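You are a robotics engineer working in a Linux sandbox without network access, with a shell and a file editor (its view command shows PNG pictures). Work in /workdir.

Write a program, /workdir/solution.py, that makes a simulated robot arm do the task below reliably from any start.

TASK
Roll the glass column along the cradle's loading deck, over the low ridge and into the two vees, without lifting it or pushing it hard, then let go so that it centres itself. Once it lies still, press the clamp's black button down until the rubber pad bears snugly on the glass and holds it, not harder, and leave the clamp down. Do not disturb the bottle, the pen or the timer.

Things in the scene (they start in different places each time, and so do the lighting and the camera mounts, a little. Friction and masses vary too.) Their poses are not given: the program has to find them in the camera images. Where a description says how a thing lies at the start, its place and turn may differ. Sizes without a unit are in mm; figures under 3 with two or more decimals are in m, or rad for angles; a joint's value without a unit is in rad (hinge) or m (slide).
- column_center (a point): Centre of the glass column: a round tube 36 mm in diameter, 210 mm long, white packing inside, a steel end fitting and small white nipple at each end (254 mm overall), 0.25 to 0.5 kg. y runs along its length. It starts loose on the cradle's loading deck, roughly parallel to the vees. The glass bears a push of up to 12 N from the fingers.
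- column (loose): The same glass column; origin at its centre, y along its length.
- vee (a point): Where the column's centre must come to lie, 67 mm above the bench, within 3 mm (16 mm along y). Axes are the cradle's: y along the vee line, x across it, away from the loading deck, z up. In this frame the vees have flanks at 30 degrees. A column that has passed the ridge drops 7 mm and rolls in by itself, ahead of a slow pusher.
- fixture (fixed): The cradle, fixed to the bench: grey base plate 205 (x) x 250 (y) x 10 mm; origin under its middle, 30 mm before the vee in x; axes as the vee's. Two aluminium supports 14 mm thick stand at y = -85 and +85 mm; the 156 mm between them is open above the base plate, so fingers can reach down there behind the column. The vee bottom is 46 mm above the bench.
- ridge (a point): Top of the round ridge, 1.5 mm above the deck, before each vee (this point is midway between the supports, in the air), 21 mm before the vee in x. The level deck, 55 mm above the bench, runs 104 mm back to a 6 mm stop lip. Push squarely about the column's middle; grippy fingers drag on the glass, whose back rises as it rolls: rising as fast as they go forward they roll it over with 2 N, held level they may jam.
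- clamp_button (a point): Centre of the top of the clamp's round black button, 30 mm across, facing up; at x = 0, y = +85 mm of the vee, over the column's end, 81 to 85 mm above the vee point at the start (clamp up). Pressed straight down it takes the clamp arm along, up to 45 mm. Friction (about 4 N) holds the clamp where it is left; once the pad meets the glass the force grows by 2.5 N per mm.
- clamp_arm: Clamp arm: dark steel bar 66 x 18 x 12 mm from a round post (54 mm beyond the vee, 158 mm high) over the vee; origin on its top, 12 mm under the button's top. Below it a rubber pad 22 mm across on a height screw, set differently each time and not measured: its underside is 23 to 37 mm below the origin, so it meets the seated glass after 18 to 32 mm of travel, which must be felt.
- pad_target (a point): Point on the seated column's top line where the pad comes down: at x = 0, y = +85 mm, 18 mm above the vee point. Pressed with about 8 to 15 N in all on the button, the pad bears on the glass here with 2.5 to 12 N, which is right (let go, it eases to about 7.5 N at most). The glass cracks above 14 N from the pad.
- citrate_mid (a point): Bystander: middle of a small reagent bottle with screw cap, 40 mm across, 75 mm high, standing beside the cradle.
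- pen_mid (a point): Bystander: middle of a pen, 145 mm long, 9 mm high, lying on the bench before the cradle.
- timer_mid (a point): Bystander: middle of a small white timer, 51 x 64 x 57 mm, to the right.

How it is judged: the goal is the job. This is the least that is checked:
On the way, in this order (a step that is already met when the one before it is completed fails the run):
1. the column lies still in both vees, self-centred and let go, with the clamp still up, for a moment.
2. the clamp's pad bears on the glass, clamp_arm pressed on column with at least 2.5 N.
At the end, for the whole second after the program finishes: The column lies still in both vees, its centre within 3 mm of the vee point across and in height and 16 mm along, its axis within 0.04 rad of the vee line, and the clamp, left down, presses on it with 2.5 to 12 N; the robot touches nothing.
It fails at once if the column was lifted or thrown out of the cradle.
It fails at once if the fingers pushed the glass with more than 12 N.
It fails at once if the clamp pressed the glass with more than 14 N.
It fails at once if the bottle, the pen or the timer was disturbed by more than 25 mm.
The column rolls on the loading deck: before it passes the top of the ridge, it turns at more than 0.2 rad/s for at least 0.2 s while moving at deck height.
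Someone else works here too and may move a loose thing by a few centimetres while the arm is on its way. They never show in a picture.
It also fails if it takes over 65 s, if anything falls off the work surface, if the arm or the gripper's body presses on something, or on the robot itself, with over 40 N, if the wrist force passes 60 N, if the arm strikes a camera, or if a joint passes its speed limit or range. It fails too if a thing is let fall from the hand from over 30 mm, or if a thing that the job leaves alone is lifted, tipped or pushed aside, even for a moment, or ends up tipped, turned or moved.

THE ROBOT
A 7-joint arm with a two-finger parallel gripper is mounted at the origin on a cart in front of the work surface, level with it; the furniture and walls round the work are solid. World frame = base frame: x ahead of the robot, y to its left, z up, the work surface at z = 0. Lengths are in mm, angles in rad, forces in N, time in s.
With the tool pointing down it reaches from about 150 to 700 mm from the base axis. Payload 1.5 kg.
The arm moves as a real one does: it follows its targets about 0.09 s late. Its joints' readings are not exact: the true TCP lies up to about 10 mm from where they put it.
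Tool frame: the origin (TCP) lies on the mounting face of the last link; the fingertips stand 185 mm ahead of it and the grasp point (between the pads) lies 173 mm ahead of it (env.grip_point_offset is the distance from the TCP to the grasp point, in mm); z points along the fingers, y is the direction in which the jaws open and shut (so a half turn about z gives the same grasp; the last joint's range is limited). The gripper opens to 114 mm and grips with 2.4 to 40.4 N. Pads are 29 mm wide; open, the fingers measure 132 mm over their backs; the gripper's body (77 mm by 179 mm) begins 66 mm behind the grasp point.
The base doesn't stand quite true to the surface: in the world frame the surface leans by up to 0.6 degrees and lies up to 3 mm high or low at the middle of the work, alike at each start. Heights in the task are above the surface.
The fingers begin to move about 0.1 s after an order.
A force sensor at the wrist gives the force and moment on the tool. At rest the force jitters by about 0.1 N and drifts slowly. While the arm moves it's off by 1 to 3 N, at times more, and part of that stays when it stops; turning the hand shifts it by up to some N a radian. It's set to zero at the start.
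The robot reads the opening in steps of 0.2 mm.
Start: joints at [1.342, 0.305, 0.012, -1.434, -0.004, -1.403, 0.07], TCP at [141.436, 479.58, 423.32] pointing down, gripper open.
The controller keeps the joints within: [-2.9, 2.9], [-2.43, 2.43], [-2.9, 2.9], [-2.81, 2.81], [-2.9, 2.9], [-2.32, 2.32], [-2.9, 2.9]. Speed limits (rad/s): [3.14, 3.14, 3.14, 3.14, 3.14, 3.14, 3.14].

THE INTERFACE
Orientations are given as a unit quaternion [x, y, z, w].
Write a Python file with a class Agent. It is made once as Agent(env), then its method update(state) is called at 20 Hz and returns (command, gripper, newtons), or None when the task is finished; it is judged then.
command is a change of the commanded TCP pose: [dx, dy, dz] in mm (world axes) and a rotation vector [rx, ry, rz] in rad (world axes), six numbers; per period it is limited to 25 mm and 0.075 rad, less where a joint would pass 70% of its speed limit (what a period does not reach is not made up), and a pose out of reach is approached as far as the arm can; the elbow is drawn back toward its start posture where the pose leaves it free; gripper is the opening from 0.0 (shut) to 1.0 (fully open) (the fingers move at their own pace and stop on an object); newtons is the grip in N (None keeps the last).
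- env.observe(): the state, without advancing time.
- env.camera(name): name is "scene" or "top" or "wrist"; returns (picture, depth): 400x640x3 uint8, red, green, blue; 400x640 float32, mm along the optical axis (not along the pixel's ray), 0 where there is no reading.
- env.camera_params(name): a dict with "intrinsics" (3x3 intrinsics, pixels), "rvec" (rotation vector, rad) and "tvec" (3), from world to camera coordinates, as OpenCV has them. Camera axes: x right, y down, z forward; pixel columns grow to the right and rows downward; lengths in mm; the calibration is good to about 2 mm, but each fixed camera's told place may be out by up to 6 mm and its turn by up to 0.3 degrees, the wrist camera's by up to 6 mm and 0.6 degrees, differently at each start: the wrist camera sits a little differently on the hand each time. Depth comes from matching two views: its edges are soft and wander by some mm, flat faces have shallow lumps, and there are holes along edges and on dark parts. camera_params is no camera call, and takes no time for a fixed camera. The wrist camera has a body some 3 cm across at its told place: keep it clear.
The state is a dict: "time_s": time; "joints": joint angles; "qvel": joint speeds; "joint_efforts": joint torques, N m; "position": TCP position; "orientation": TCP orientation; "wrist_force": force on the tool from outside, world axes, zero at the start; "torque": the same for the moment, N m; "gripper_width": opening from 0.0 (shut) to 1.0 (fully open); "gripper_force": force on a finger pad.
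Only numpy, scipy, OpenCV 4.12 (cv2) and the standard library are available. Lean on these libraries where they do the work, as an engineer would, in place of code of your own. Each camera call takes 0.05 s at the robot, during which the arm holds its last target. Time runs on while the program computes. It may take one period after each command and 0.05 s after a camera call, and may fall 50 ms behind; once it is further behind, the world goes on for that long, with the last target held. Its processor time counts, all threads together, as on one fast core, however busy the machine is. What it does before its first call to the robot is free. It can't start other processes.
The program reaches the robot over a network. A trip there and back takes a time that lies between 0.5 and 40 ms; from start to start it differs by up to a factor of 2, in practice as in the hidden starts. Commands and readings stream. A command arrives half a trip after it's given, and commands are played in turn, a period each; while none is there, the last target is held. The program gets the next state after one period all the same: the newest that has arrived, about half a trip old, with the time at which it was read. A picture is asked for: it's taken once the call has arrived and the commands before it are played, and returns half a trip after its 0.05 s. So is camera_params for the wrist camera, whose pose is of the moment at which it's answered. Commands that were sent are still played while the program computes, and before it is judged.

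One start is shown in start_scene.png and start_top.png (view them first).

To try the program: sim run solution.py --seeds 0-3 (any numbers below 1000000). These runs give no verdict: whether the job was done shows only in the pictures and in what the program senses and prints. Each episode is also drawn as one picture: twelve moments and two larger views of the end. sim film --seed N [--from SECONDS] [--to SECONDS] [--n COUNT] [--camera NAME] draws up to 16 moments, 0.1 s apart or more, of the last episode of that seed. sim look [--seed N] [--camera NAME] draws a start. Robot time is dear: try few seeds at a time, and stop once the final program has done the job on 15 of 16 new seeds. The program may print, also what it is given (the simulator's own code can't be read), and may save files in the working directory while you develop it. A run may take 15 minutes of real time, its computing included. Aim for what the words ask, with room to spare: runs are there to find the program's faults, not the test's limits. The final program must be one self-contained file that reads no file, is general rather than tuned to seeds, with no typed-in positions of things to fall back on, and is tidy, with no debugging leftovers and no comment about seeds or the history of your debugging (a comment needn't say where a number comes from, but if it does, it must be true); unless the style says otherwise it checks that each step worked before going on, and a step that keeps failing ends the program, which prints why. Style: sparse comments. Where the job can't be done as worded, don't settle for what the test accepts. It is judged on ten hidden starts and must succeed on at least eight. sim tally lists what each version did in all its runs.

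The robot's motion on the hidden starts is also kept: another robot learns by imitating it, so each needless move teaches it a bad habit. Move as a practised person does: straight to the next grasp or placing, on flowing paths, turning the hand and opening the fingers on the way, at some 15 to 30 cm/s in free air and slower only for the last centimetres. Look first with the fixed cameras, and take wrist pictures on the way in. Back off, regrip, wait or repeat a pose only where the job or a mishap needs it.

View /workdir/start_scene.png

View /workdir/start_top.png

```bash
cd /workdir; ls -la; sim --help; sim run --help; sim look --help; sim film --help; nproc; python -V
```

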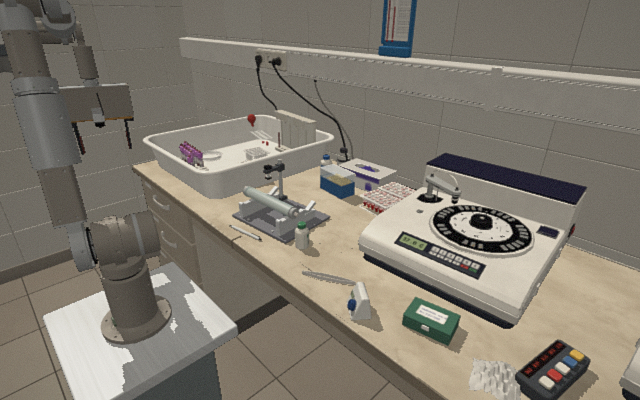

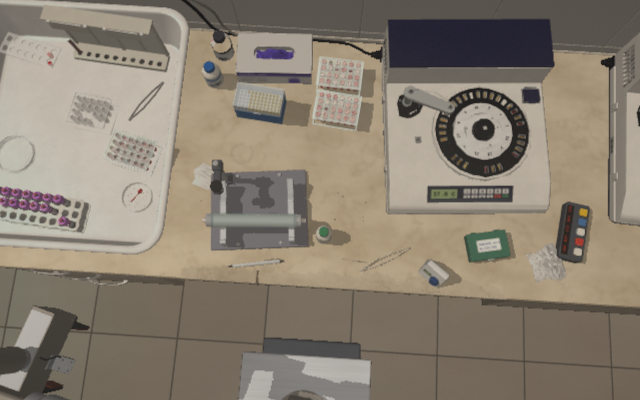

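```text
total 744
drwxr-xr-x  3 agent agent   4096 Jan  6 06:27 .
drwxr-xr-x 23 root  root    4096 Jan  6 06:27 ..
drwxr-xr-x  2 agent agent   4096 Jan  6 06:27 pics
-rw-r--r--  1 agent agent 454485 Jan  1  1970 start_scene.png
-rw-r--r--  1 agent agent 293001 Jan  1  1970 start_top.png
usage: sim [-h] {run,look,film,tally} ...

positional arguments:
  {run,look,film,tally}

options:
  -h, --help            show this help message and exit
usage: sim run [-h] [--seeds SEEDS] [--film] program

positional arguments:
  program

options:
  -h, --help     show this help message and exit
  --seeds SEEDS
  --film
usage: sim look [-h] [--seed SEED] [--camera CAMERA]

options:
  -h, --help       show this help message and exit
  --seed SEED
  --camera CAMERA
usage: sim film [-h] [--seed SEED] [--from START] [--to STOP] [--n N]
                [--camera CAMERA]

options:
  -h, --help       show this help message and exit
  --seed SEED
  --from START
  --to STOP
  --n N
  --camera CAMERA
4
Python 3.13.15
```

```bash
cd /workdir; mkdir -p dev data; cat > dev/grab.py <<'E'
import numpy as np, pickle, time, os
class Agent:
    def __init__(s, env):
        s.env=env
    def update(s, st):
        d={'state':st}
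        for c in ('scene','top','wrist'):
            d[c]=(s.env.camera(c), s.env.camera_params(c))
        n=len([f for f in os.listdir('/workdir/data') if f.startswith('g')])
        pickle.dump(d,open(f'/workdir/data/g{n}.pkl','wb'))
        print(n, st, s.env.grip_point_offset, {c:d[c][1] for c in ('scene','top','wrist')} if n==0 else '')
        return None
E
time sim run dev/grab.py --seeds 0-5; ls data pics; python -c "import matplotlib"
```

```text
seed 0: ran (1.46 s)
  peaks (forces smoothed over 0.04 s; joint_speed as a share of its limit): {'wrist_N': 0.2, 'joint_speed': 0.01}
  printed:
    2 {'time_s': 0.0, 'joints': array([ 1.34392894e+00,  3.04887011e-01,  1.46779591e-02, -1.43877441e+00,
            1.13235978e-03, -1.40290614e+00,  6.73595816e-02]), 'qvel': array([ 0.00406825, -0.00087895,  0.00526026,  0.0008343 ,  0.00496371,
            0.00065436, -0.0049038 ]), 'joint_efforts': array([ -0.2061282 , -19.9535699 ,  -0.53454412,   8.27768101,
            -0.38149233,  -0.31584239,   0.02838109]), 'position': array([138.48245756, 479.51890525, 421.27182026]), 'orientation': array([ 7.98977217e-01,  6.01349875e-01, -3.67579537e-03, -4.72597602e-04]), 'wrist_force': array([0., 0., 0.]), 'torque': array([-0.00275461, -0.00178178, -0.00414337]), 'gripper_force': 0.0, 'gripper_width': 1.0000000000000002} 173.3 
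seed 1: ran (1.46 s)
  peaks (forces smoothed over 0.04 s; joint_speed as a share of its limit): {'wrist_N': 0.2, 'joint_speed': 0.01}
  printed:
    3 {'time_s': 0.0, 'joints': array([ 1.34395935e+00,  3.04914885e-01,  1.46355420e-02, -1.43880469e+00,
            1.14095178e-03, -1.40282569e+00,  6.72994631e-02]), 'qvel': array([ 0.00415756, -0.00065213,  0.0064255 ,  0.00136266,  0.00504037,
            0.00019076, -0.00472883]), 'joint_efforts': array([ -0.20199572, -19.92282029,  -0.51976166,   8.31428498,
            -0.35410097,  -0.30403238,   0.02789963]), 'position': array([138.48524847, 479.52672894, 421.24759917]), 'orientation': array([ 7.98962709e-01,  6.01369204e-01, -3.66613787e-03, -4.78487888e-04]), 'wrist_force': array([0., 0., 0.]), 'torque': array([ 0.00408872, -0.00935479,  0.00276771]), 'gripper_force': 0.0, 'gripper_width': 1.0000000000000002} 173.3 
seed 2: ran (1.46 s)
  peaks (forces smoothed over 0.04 s; joint_speed as a share of its limit): {'wrist_N': 0.2, 'joint_speed': 0.01}
  printed:
    0 {'time_s': 0.0, 'joints': array([ 1.34400029e+00,  3.04915926e-01,  1.46551040e-02, -1.43877725e+00,
            1.10786047e-03, -1.40280129e+00,  6.73197332e-02]), 'qvel': array([ 0.00505973, -0.00040845,  0.00613209,  0.00038904,  0.00496498,
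           -0.00012087, -0.00491762]), 'joint_efforts': array([-2.06682934e-01, -1.99510449e+01, -5.65719380e-01,  8.27734561e+00,
           -3.73068145e-01, -3.13755455e-01, -4.87947675e-03]), 'position': array([138.46444132, 479.54374936, 421.25770406]), 'orientation': array([ 7.98949305e-01,  6.01387176e-01, -3.63816655e-03, -4.84869077e-04]), 'wrist_force': array([0., 0., 0.]), 'torque': array([ 0.00102973,  0.00537216, -0.00292588]), 'gripper_force': 0.0, 'gripper_width': 1.0000000000000002} 173.3 {'scene': {'intrinsics': array([[374.02214053,   0.        , 318.35145492],
           [  0.        , 374.02214053, 198.59619945],
           [  0.        ,   0.        ,   1.        ]]), 'rvec': array([ 1.94827013, -0.7648927 ,  0.4586256 ]), 'tvec': array([-385.27878884,  239.91576533,  842.57764955])}, 'top': {'intrinsics': array([[548.66825755,   0.        , 325.21187398],
           [  0.        , 548.66825755, 201.98994335],
           [  0.        ,   0.        ,   1.        ]]), 'rvec': array([ 2.0858084 , -2.1485924 ,  0.20169949]), 'tvec': array([-7.00782030e-01,  5.10109532e+02,  1.35011916e+03])}, 'wrist': {'intrinsics': array([[335.4129043 ,   0.        , 318.64595359],
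           [  0.        , 335.4129043 , 201.62786945],
           [  0.        ,   0.        ,   1.        ]]), 'rvec': array([-2.84382974,  0.40163078,  0.06297914]), 'tvec': array([-19.94778659, 445.34646623, 539.85729499])}}
seed 3: ran (1.46 s)
  peaks (forces smoothed over 0.04 s; joint_speed as a share of its limit): {'wrist_N': 0.2, 'joint_speed': 0.01}
  printed:
    1 {'time_s': 0.0, 'joints': array([ 1.34397079e+00,  3.04910454e-01,  1.46247252e-02, -1.43878071e+00,
            1.18188780e-03, -1.40284171e+00,  6.73293241e-02]), 'qvel': array([ 0.00474093, -0.00028791,  0.00564554,  0.00053125,  0.00466908,
           -0.00064445, -0.00499727]), 'joint_efforts': array([ -0.17546407, -19.9379138 ,  -0.54966535,   8.24926344,
            -0.37386758,  -0.29590761,   0.03431721]), 'position': array([138.47888672, 479.5289667 , 421.25749138]), 'orientation': array([ 7.98973406e-01,  6.01354932e-01, -3.67358987e-03, -4.96473519e-04]), 'wrist_force': array([0., 0., 0.]), 'torque': array([-0.00272122, -0.00378298, -0.00578484]), 'gripper_force': 0.0, 'gripper_width': 1.0000000000000002} 173.3 
seed 4: ran (1.46 s)
  peaks (forces smoothed over 0.04 s; joint_speed as a share of its limit): {'wrist_N': 0.2, 'joint_speed': 0.01}
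  printed:
    5 {'time_s': 0.0, 'joints': array([ 1.34396652e+00,  3.04916166e-01,  1.46465152e-02, -1.43875632e+00,
            1.14729644e-03, -1.40284379e+00,  6.72633208e-02]), 'qvel': array([ 0.00450242, -0.00089722,  0.00548568,  0.00097834,  0.00490332,
           -0.00039518, -0.00499885]), 'joint_efforts': array([-1.95647903e-01, -1.99759308e+01, -5.60902253e-01,  8.28298473e+00,
           -3.87855958e-01, -2.73274219e-01, -1.23285659e-02]), 'position': array([138.4784528 , 479.53700014, 421.26416383]), 'orientation': array([ 7.98946888e-01,  6.01390261e-01, -3.65827773e-03, -4.91634126e-04]), 'wrist_force': array([0., 0., 0.]), 'torque': array([ 0.01074486, -0.00771741,  0.01153875]), 'gripper_force': 0.0, 'gripper_width': 1.0000000000000002} 173.3 
seed 5: ran (1.46 s)
  peaks (forces smoothed over 0.04 s; joint_speed as a share of its limit): {'wrist_N': 0.2, 'joint_speed': 0.01}
  printed:
    4 {'time_s': 0.0, 'joints': array([ 1.34397308e+00,  3.04883915e-01,  1.46386065e-02, -1.43882709e+00,
            1.15307435e-03, -1.40288200e+00,  6.72541086e-02]), 'qvel': array([ 0.00437944, -0.00116739,  0.0059518 ,  0.00082478,  0.00493829,
           -0.00104314, -0.00535296]), 'joint_efforts': array([ -0.18282232, -19.98339931,  -0.53271975,   8.23510958,
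            -0.3934048 ,  -0.32139207,   0.04092954]), 'position': array([138.47180465, 479.51106434, 421.25439951]), 'orientation': array([ 7.98944537e-01,  6.01393219e-01, -3.68826004e-03, -4.67640183e-04]), 'wrist_force': array([0., 0., 0.]), 'torque': array([-0.00090806,  0.0024306 ,  0.00389628]), 'gripper_force': 0.0, 'gripper_width': 1.0000000000000002} 173.3 
6 run
data:
g0.pkl
g1.pkl
g2.pkl
g3.pkl
g4.pkl
g5.pkl

pics:

real	0m13.903s
user	0m0.030s
sys	0m0.015s
Traceback (most recent call last):
  File "<string>", line 1, in <module>
    import matplotlib
ModuleNotFoundError: No module named 'matplotlib'
```

```bash
cd /workdir; cat > dev/v.py <<'E'
import numpy as np, pickle, cv2
from scipy.spatial.transform import Rotation as Rot
def cloud(dep,p):
    K=p['intrinsics'];R=Rot.from_rotvec(p['rvec']).as_matrix()
    v,u=np.mgrid[:dep.shape[0],:dep.shape[1]]
    P=np.stack([(u-K[0,2])/K[0,0]*dep,(v-K[1,2])/K[1,1]*dep,dep],-1)
    return (P-p['tvec'])@R
if __name__=='__main__':
  rows=[]
  for i in range(6):
    d=pickle.load(open(f'data/g{i}.pkl','rb'))
    for c in ('scene','top','wrist'):
        p=d[c][1];R=Rot.from_rotvec(p['rvec']).as_matrix();C=-R.T@p['tvec']
        if c=='wrist':
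            Rt=Rot.from_quat(d['state']['orientation']).as_matrix()
            print('wrist in tool',(Rt.T@(C-d['state']['position'])).round(1), (Rt.T@R.T).round(3).tolist())
        else: print(c,C.round(0))
    (im,dep),p=d['top'];P=cloud(dep,p)
    h=cv2.applyColorMap(np.clip(P[...,2]*255/170,0,255).astype(np.uint8),cv2.COLORMAP_TURBO);h[dep==0]=0
    rows.append(np.vstack([cv2.resize(x[120:300,160:380],None,fx=2.5,fy=2.5,interpolation=cv2.INTER_NEAREST) for x in (im[...,::-1],h)]))
  cv2.imwrite('a.png',np.vstack([np.hstack(rows[:3]),np.hstack(rows[3:])]))
  cv2.imwrite('b.png',np.hstack([d['wrist'][0][0][...,::-1],cv2.resize(d['scene'][0][0][130:270,190:370,::-1],(640,400),interpolation=cv2.INTER_CUBIC)]))
E
python dev/v.py
```

View /workdir/a.png

View /workdir/b.png

```text
scene [-146. -724.  608.]
top [ 240.  -18. 1423.]
wrist in tool [75.1 22.5 20.7] [[-0.001, -0.965, -0.264], [1.0, -0.001, -0.001], [0.0, -0.264, 0.965]]
scene [-137. -713.  612.]
top [ 255.  -18. 1418.]
wrist in tool [75.1 22.4 20.7] [[-0.001, -0.965, -0.264], [1.0, -0.001, -0.001], [0.0, -0.264, 0.965]]
scene [-142. -724.  600.]
top [ 253.    0. 1399.]
wrist in tool [75.1 22.4 20.7] [[-0.001, -0.965, -0.264], [1.0, -0.001, -0.001], [0.0, -0.264, 0.965]]
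scene [-126. -706.  602.]
top [ 253.  -10. 1394.]
wrist in tool [75.1 22.4 20.7] [[-0.001, -0.965, -0.264], [1.0, -0.001, -0.001], [0.0, -0.264, 0.965]]
scene [-135. -696.  601.]
top [ 230.  -12. 1421.]
wrist in tool [75.1 22.4 20.7] [[-0.001, -0.965, -0.264], [1.0, -0.001, -0.001], [0.0, -0.264, 0.965]]
scene [-130. -702.  624.]
top [ 255.  -12. 1391.]
wrist in tool [75.1 22.5 20.7] [[-0.001, -0.965, -0.264], [1.0, -0.001, -0.001], [0.0, -0.264, 0.965]]
```

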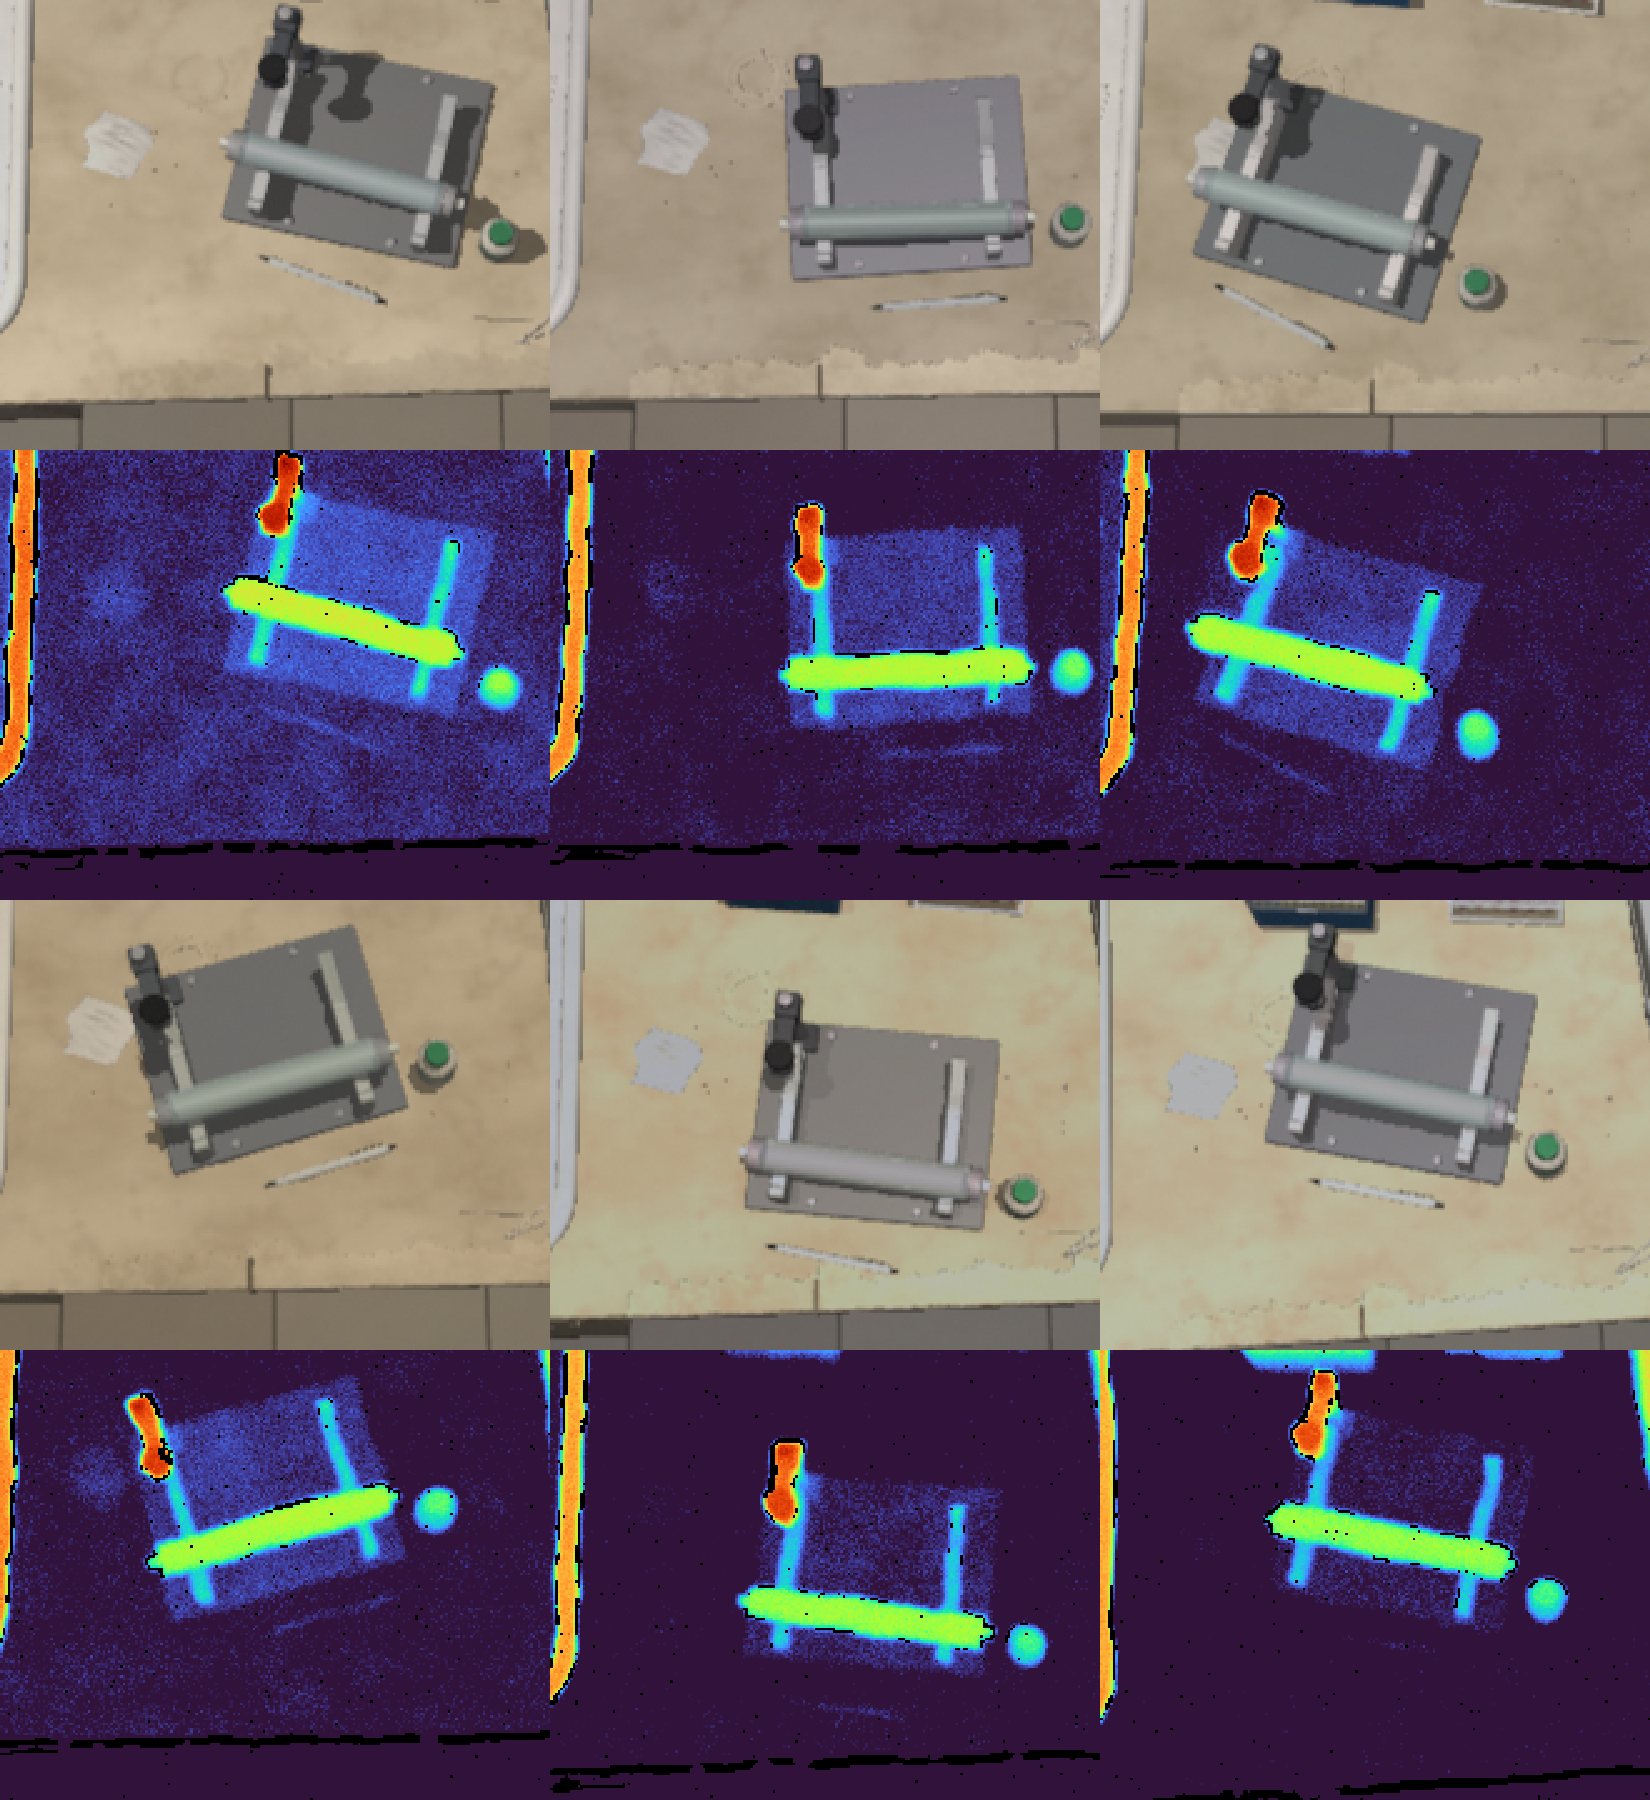

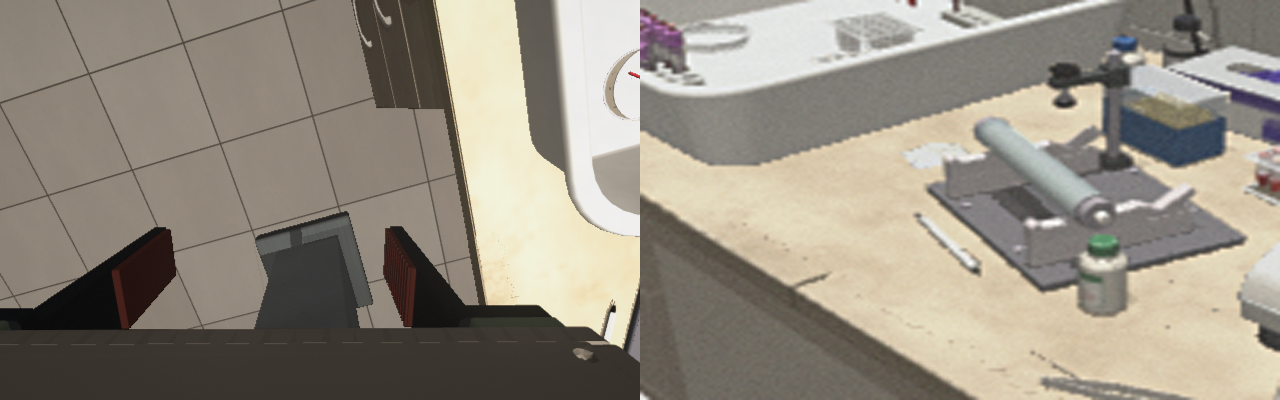

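```bash
cd /workdir; cat > dev/v2.py <<'E'
import sys; sys.path.insert(0,'dev')
from v import *
d=pickle.load(open('data/g0.pkl','rb'))
(im,dep),p=d['top'];P=cloud(dep,p)[dep>0]
H=np.full((300,400),-50.);i=((1000-P[:,0])/4).astype(int);j=((800-P[:,1])/4).astype(int);ok=(i>=0)&(i<300)&(j>=0)&(j<400)
np.maximum.at(H,(i[ok],j[ok]),P[ok,2])
a=cv2.resize(cv2.applyColorMap(np.clip(H,0,255).astype(np.uint8),cv2.COLORMAP_TURBO),None,fx=3,fy=3,interpolation=0)
for x in range(0,1000,200): cv2.putText(a,str(x),(0,int((1000-x)*.75)),0,.5,(255,255,255))
for y in range(-600,800,200): cv2.putText(a,str(y),(int((800-y)*.75),20),0,.5,(255,255,255))
cv2.imwrite('a.png',a)
out=[]
for k in range(6):
  d=pickle.load(open(f'data/g{k}.pkl','rb'))
  (im,dep),p=d['wrist'];st=d['state'];T=(cloud(dep,p)-st['position'])@Rot.from_quat(st['orientation']).as_matrix()
  m=(dep>0)&(dep<260);print(m.sum(),dep[dep>0].min())
  Q=T[m];c=im[m][:,::-1]
  v=np.full((480,1100,3),255,np.uint8)
  for q,cc in zip(Q,c):
    cv2.circle(v,(int(400+q[1]*4),int((q[2]-80)*4)),1,cc.tolist());cv2.circle(v,(int(900+q[0]*4),int((q[2]-80)*4)),1,cc.tolist())
  out.append(v)
h=cv2.applyColorMap(np.clip(dep,0,255).astype(np.uint8),cv2.COLORMAP_TURBO)
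cv2.imwrite('b.png',np.vstack(out[:2]+[cv2.resize(h[150:],(1100,430))]))
cv2.imwrite('c.png',np.hstack([cv2.resize(d['scene'][0][0][50:170,40:160,::-1],(720,720),interpolation=cv2.INTER_CUBIC),cv2.resize(d['top'][0][0][280:400,0:120,::-1],(720,720),interpolation=cv2.INTER_CUBIC)]))
E
python dev/v2.py
```

View /workdir/a.png

View /workdir/b.png

View /workdir/c.png

```text
45367 67.25549
51765 61.362247
45116 65.52797
47012 64.28274
65887 56.26487
61470 59.49008
```

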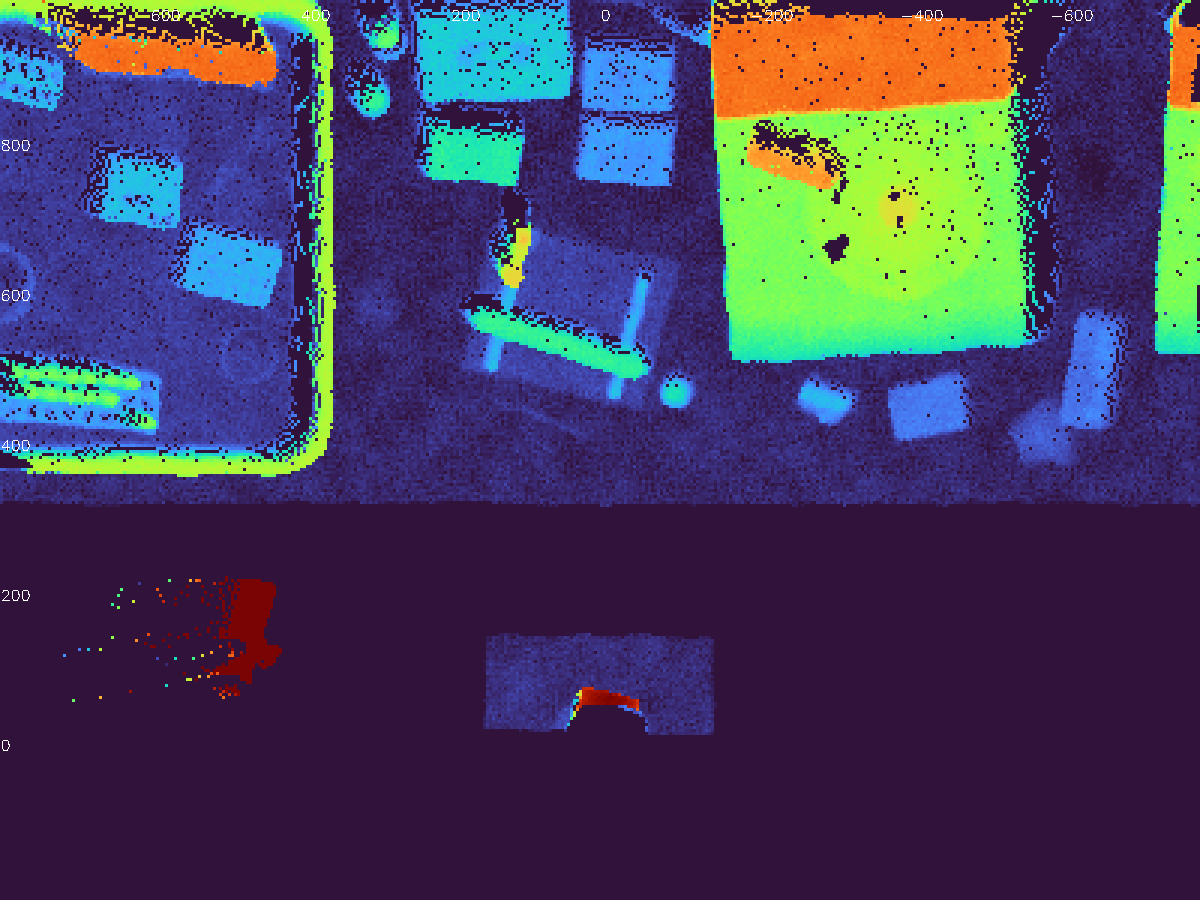

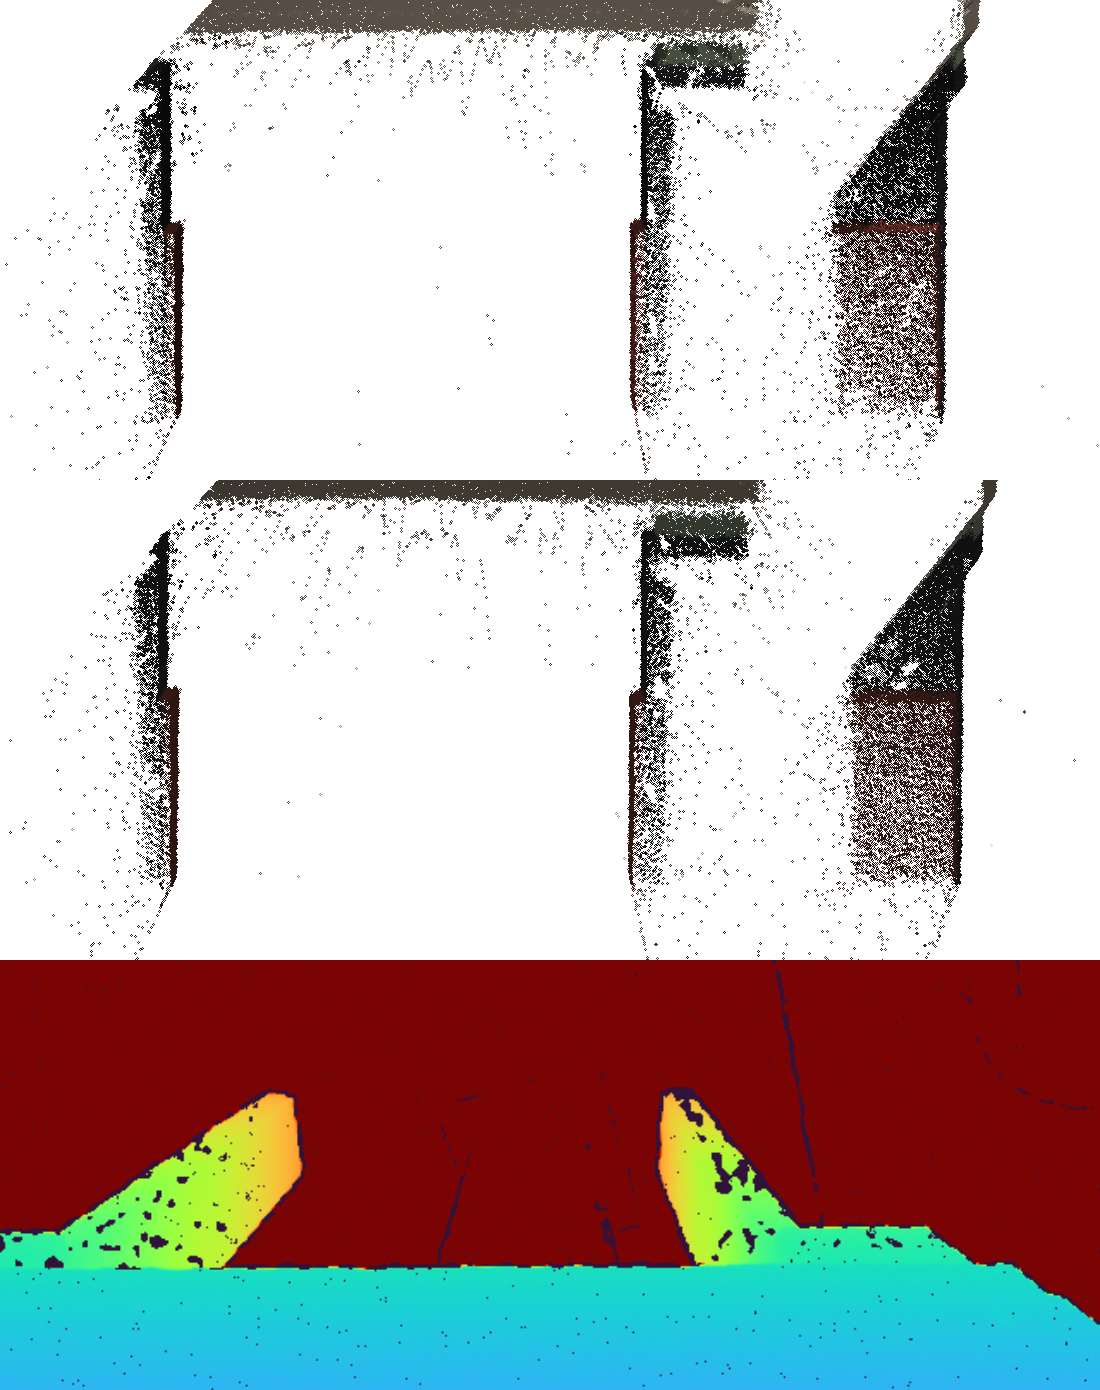

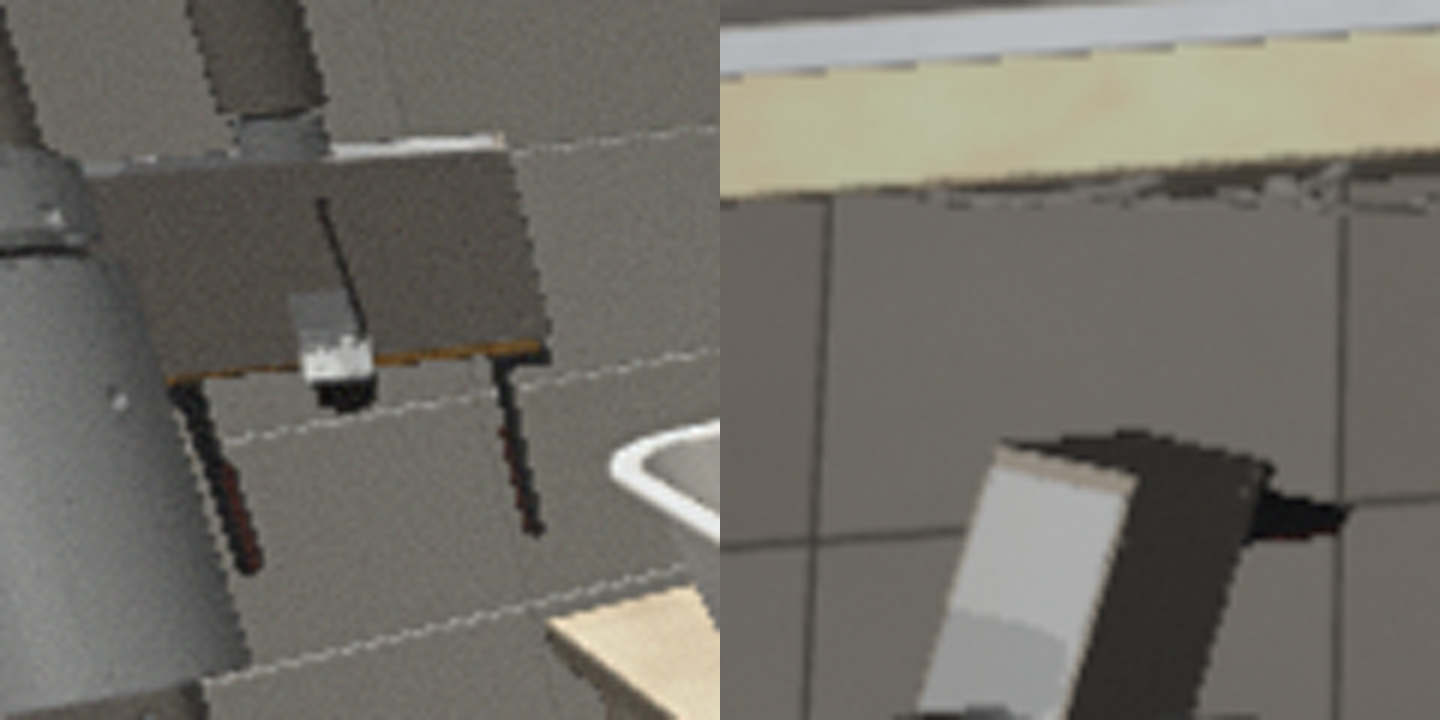

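```bash
cd /workdir; cat > dev/probe.py <<'E'
import numpy as np, pickle, os, cv2, time
from scipy.spatial.transform import Rotation as Rot, Slerp
def cloud(dep,p):
    K=p['intrinsics'];R=Rot.from_rotvec(p['rvec']).as_matrix()
    v,u=np.nonzero(dep>0);d=dep[v,u]
    return (np.stack([(u-K[0,2])/K[0,0]*d,(v-K[1,2])/K[1,1]*d,d],-1)-p['tvec'])@R
def coarse(P):
    C=5.;P=P[(P[:,0]>250)&(P[:,0]<900)&(abs(P[:,1])<500)]
    z0=np.median(P[abs(P[:,2])<20,2])
    ij=((P[:,:2]-[250,-500])/C).astype(int);H=np.zeros((130,200),np.float32);np.maximum.at(H,tuple(ij.T),P[:,2]-z0)
    g=np.arange(-32,33)*C;X,Y=np.meshgrid(g,g,indexing='ij');best=(1e18,)
    for yaw in np.radians(np.arange(-60,61,4)):
        c,s=np.cos(yaw),np.sin(yaw);x=c*X+s*Y-30;y=-s*X+c*Y
        T=np.full(x.shape,10,np.float32);T[(abs(abs(y)-85)<7)&(x>-130)&(x<30)]=55
        cl=(np.hypot(x,y-85)<15)|((abs(y-85)<9)&(x>0)&(x<62));T[cl]=145
        M=((abs(x+30)<102)&(abs(y)<125)).astype(np.float32)
        band=(x>-125)&(x<-20);T[band]=np.maximum(T[band],35)
        r=cv2.matchTemplate(H,T,cv2.TM_SQDIFF,mask=M)/M.sum();v,_,l,_=cv2.minMaxLoc(r)
        if v<best[0]:best=(v,yaw,250+(l[1]+32.5)*C+30*c,-500+(l[0]+32.5)*C+30*s,z0)
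    return best
class Agent:
    def __init__(s, env):
        s.env=env;s.g=s.run();s.log=[];s.pics=[]
    def update(s,st):
        s.st=st;return next(s.g,None)
    def shot(s,c='wrist'):
        t0=s.env.observe()['time_s'];im=s.env.camera(c);o1=s.env.observe();p=s.env.camera_params(c);o2=s.env.observe()
        s.pics.append(dict(c=c,im=im,p=p,t0=t0,o1=o1,o2=o2,n=len(s.log)));return im,p
    def go(s,tip,R,T,shots=(),grip=1):
        a=s.p+s.R.apply([0,0,185]);sl=Slerp([0,1],Rot.concatenate([s.R,R]));n=int(T*20)
        for i in range(1,n+1):
            u=i/n;u=u*u*(3-2*u);r=sl(u);p=a+(tip-a)*u-r.apply([0,0,185])
            c=np.r_[p-s.p,(r*s.R.inv()).as_rotvec()];s.p=p;s.R=r;s.log.append((s.st,p,r.as_quat()))
            yield c,grip,None
            if i in shots:s.shot()
    def run(s):
        s.p=s.st['position'].copy();s.R=Rot.from_quat(s.st['orientation'])
        s.shot();im,p=s.shot('top');v,yaw,x,y,z=coarse(cloud(im[1],p));print(v,yaw,x,y,z)
        F=Rot.from_euler('z',yaw);o=np.array([x,y,0]);R=F*Rot.from_euler('y',-20,degrees=True)*Rot.from_euler('x',np.pi)
        w=lambda *a:o+F.apply(a)
        yield from s.go(w(-160,0,150),R,2.8,(40,50))
        yield from s.go(w(-160,0,150),R,.6,(12,),.6)
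        yield from s.go(w(-130,0,115),R,.8,(8,),.6)
        yield from s.go(w(-130,0,115),R,1.5,(10,30),.6)
        yield from s.go(w(-45,0,125),R,1,(),.6)
        yield from s.go(w(-45,0,125),R,.5,(10,),.6)
        R=F*Rot.from_euler('x',np.pi)
        yield from s.go(w(-45,0,185),R,.8,(),0)
        yield from s.go(w(0,85,185),R,1,(),0)
        yield from s.go(w(0,85,185),R,.5,(10,),0)
        s.shot('scene')
        pickle.dump(dict(log=s.log,pics=s.pics,c=(x,y,yaw)),open(f'/workdir/data/p{int(x)}_{int(y)}.pkl','wb'))
if __name__=='__main__':
    for i in range(6):
        (im,dep),p=pickle.load(open(f'data/g{i}.pkl','rb'))['top'];t=time.process_time();print(np.round(coarse(cloud(dep,p)),2),time.process_time()-t)
E
python dev/probe.py
```

```text
[ 7.6932e+02 -2.1000e-01  6.1684e+02  3.1260e+01  6.4800e+00] 0.370145191
[8.3040e+02 7.0000e-02 5.8743e+02 4.9590e+01 2.6000e-01] 0.3203032909999999
[ 8.7139e+02 -2.8000e-01  5.8134e+02  1.6923e+02  3.3000e-01] 0.32113925500000007
[ 7.3522e+02  2.8000e-01  5.9634e+02  1.4077e+02 -7.4000e-01] 0.33557601700000017
[ 7.8737e+02 -1.4000e-01  5.4221e+02  7.3320e+01 -4.7500e+00] 0.33316326899999993
[ 8.3955e+02 -2.8000e-01  6.1634e+02  7.9230e+01 -6.6100e+00] 0.364911878
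```

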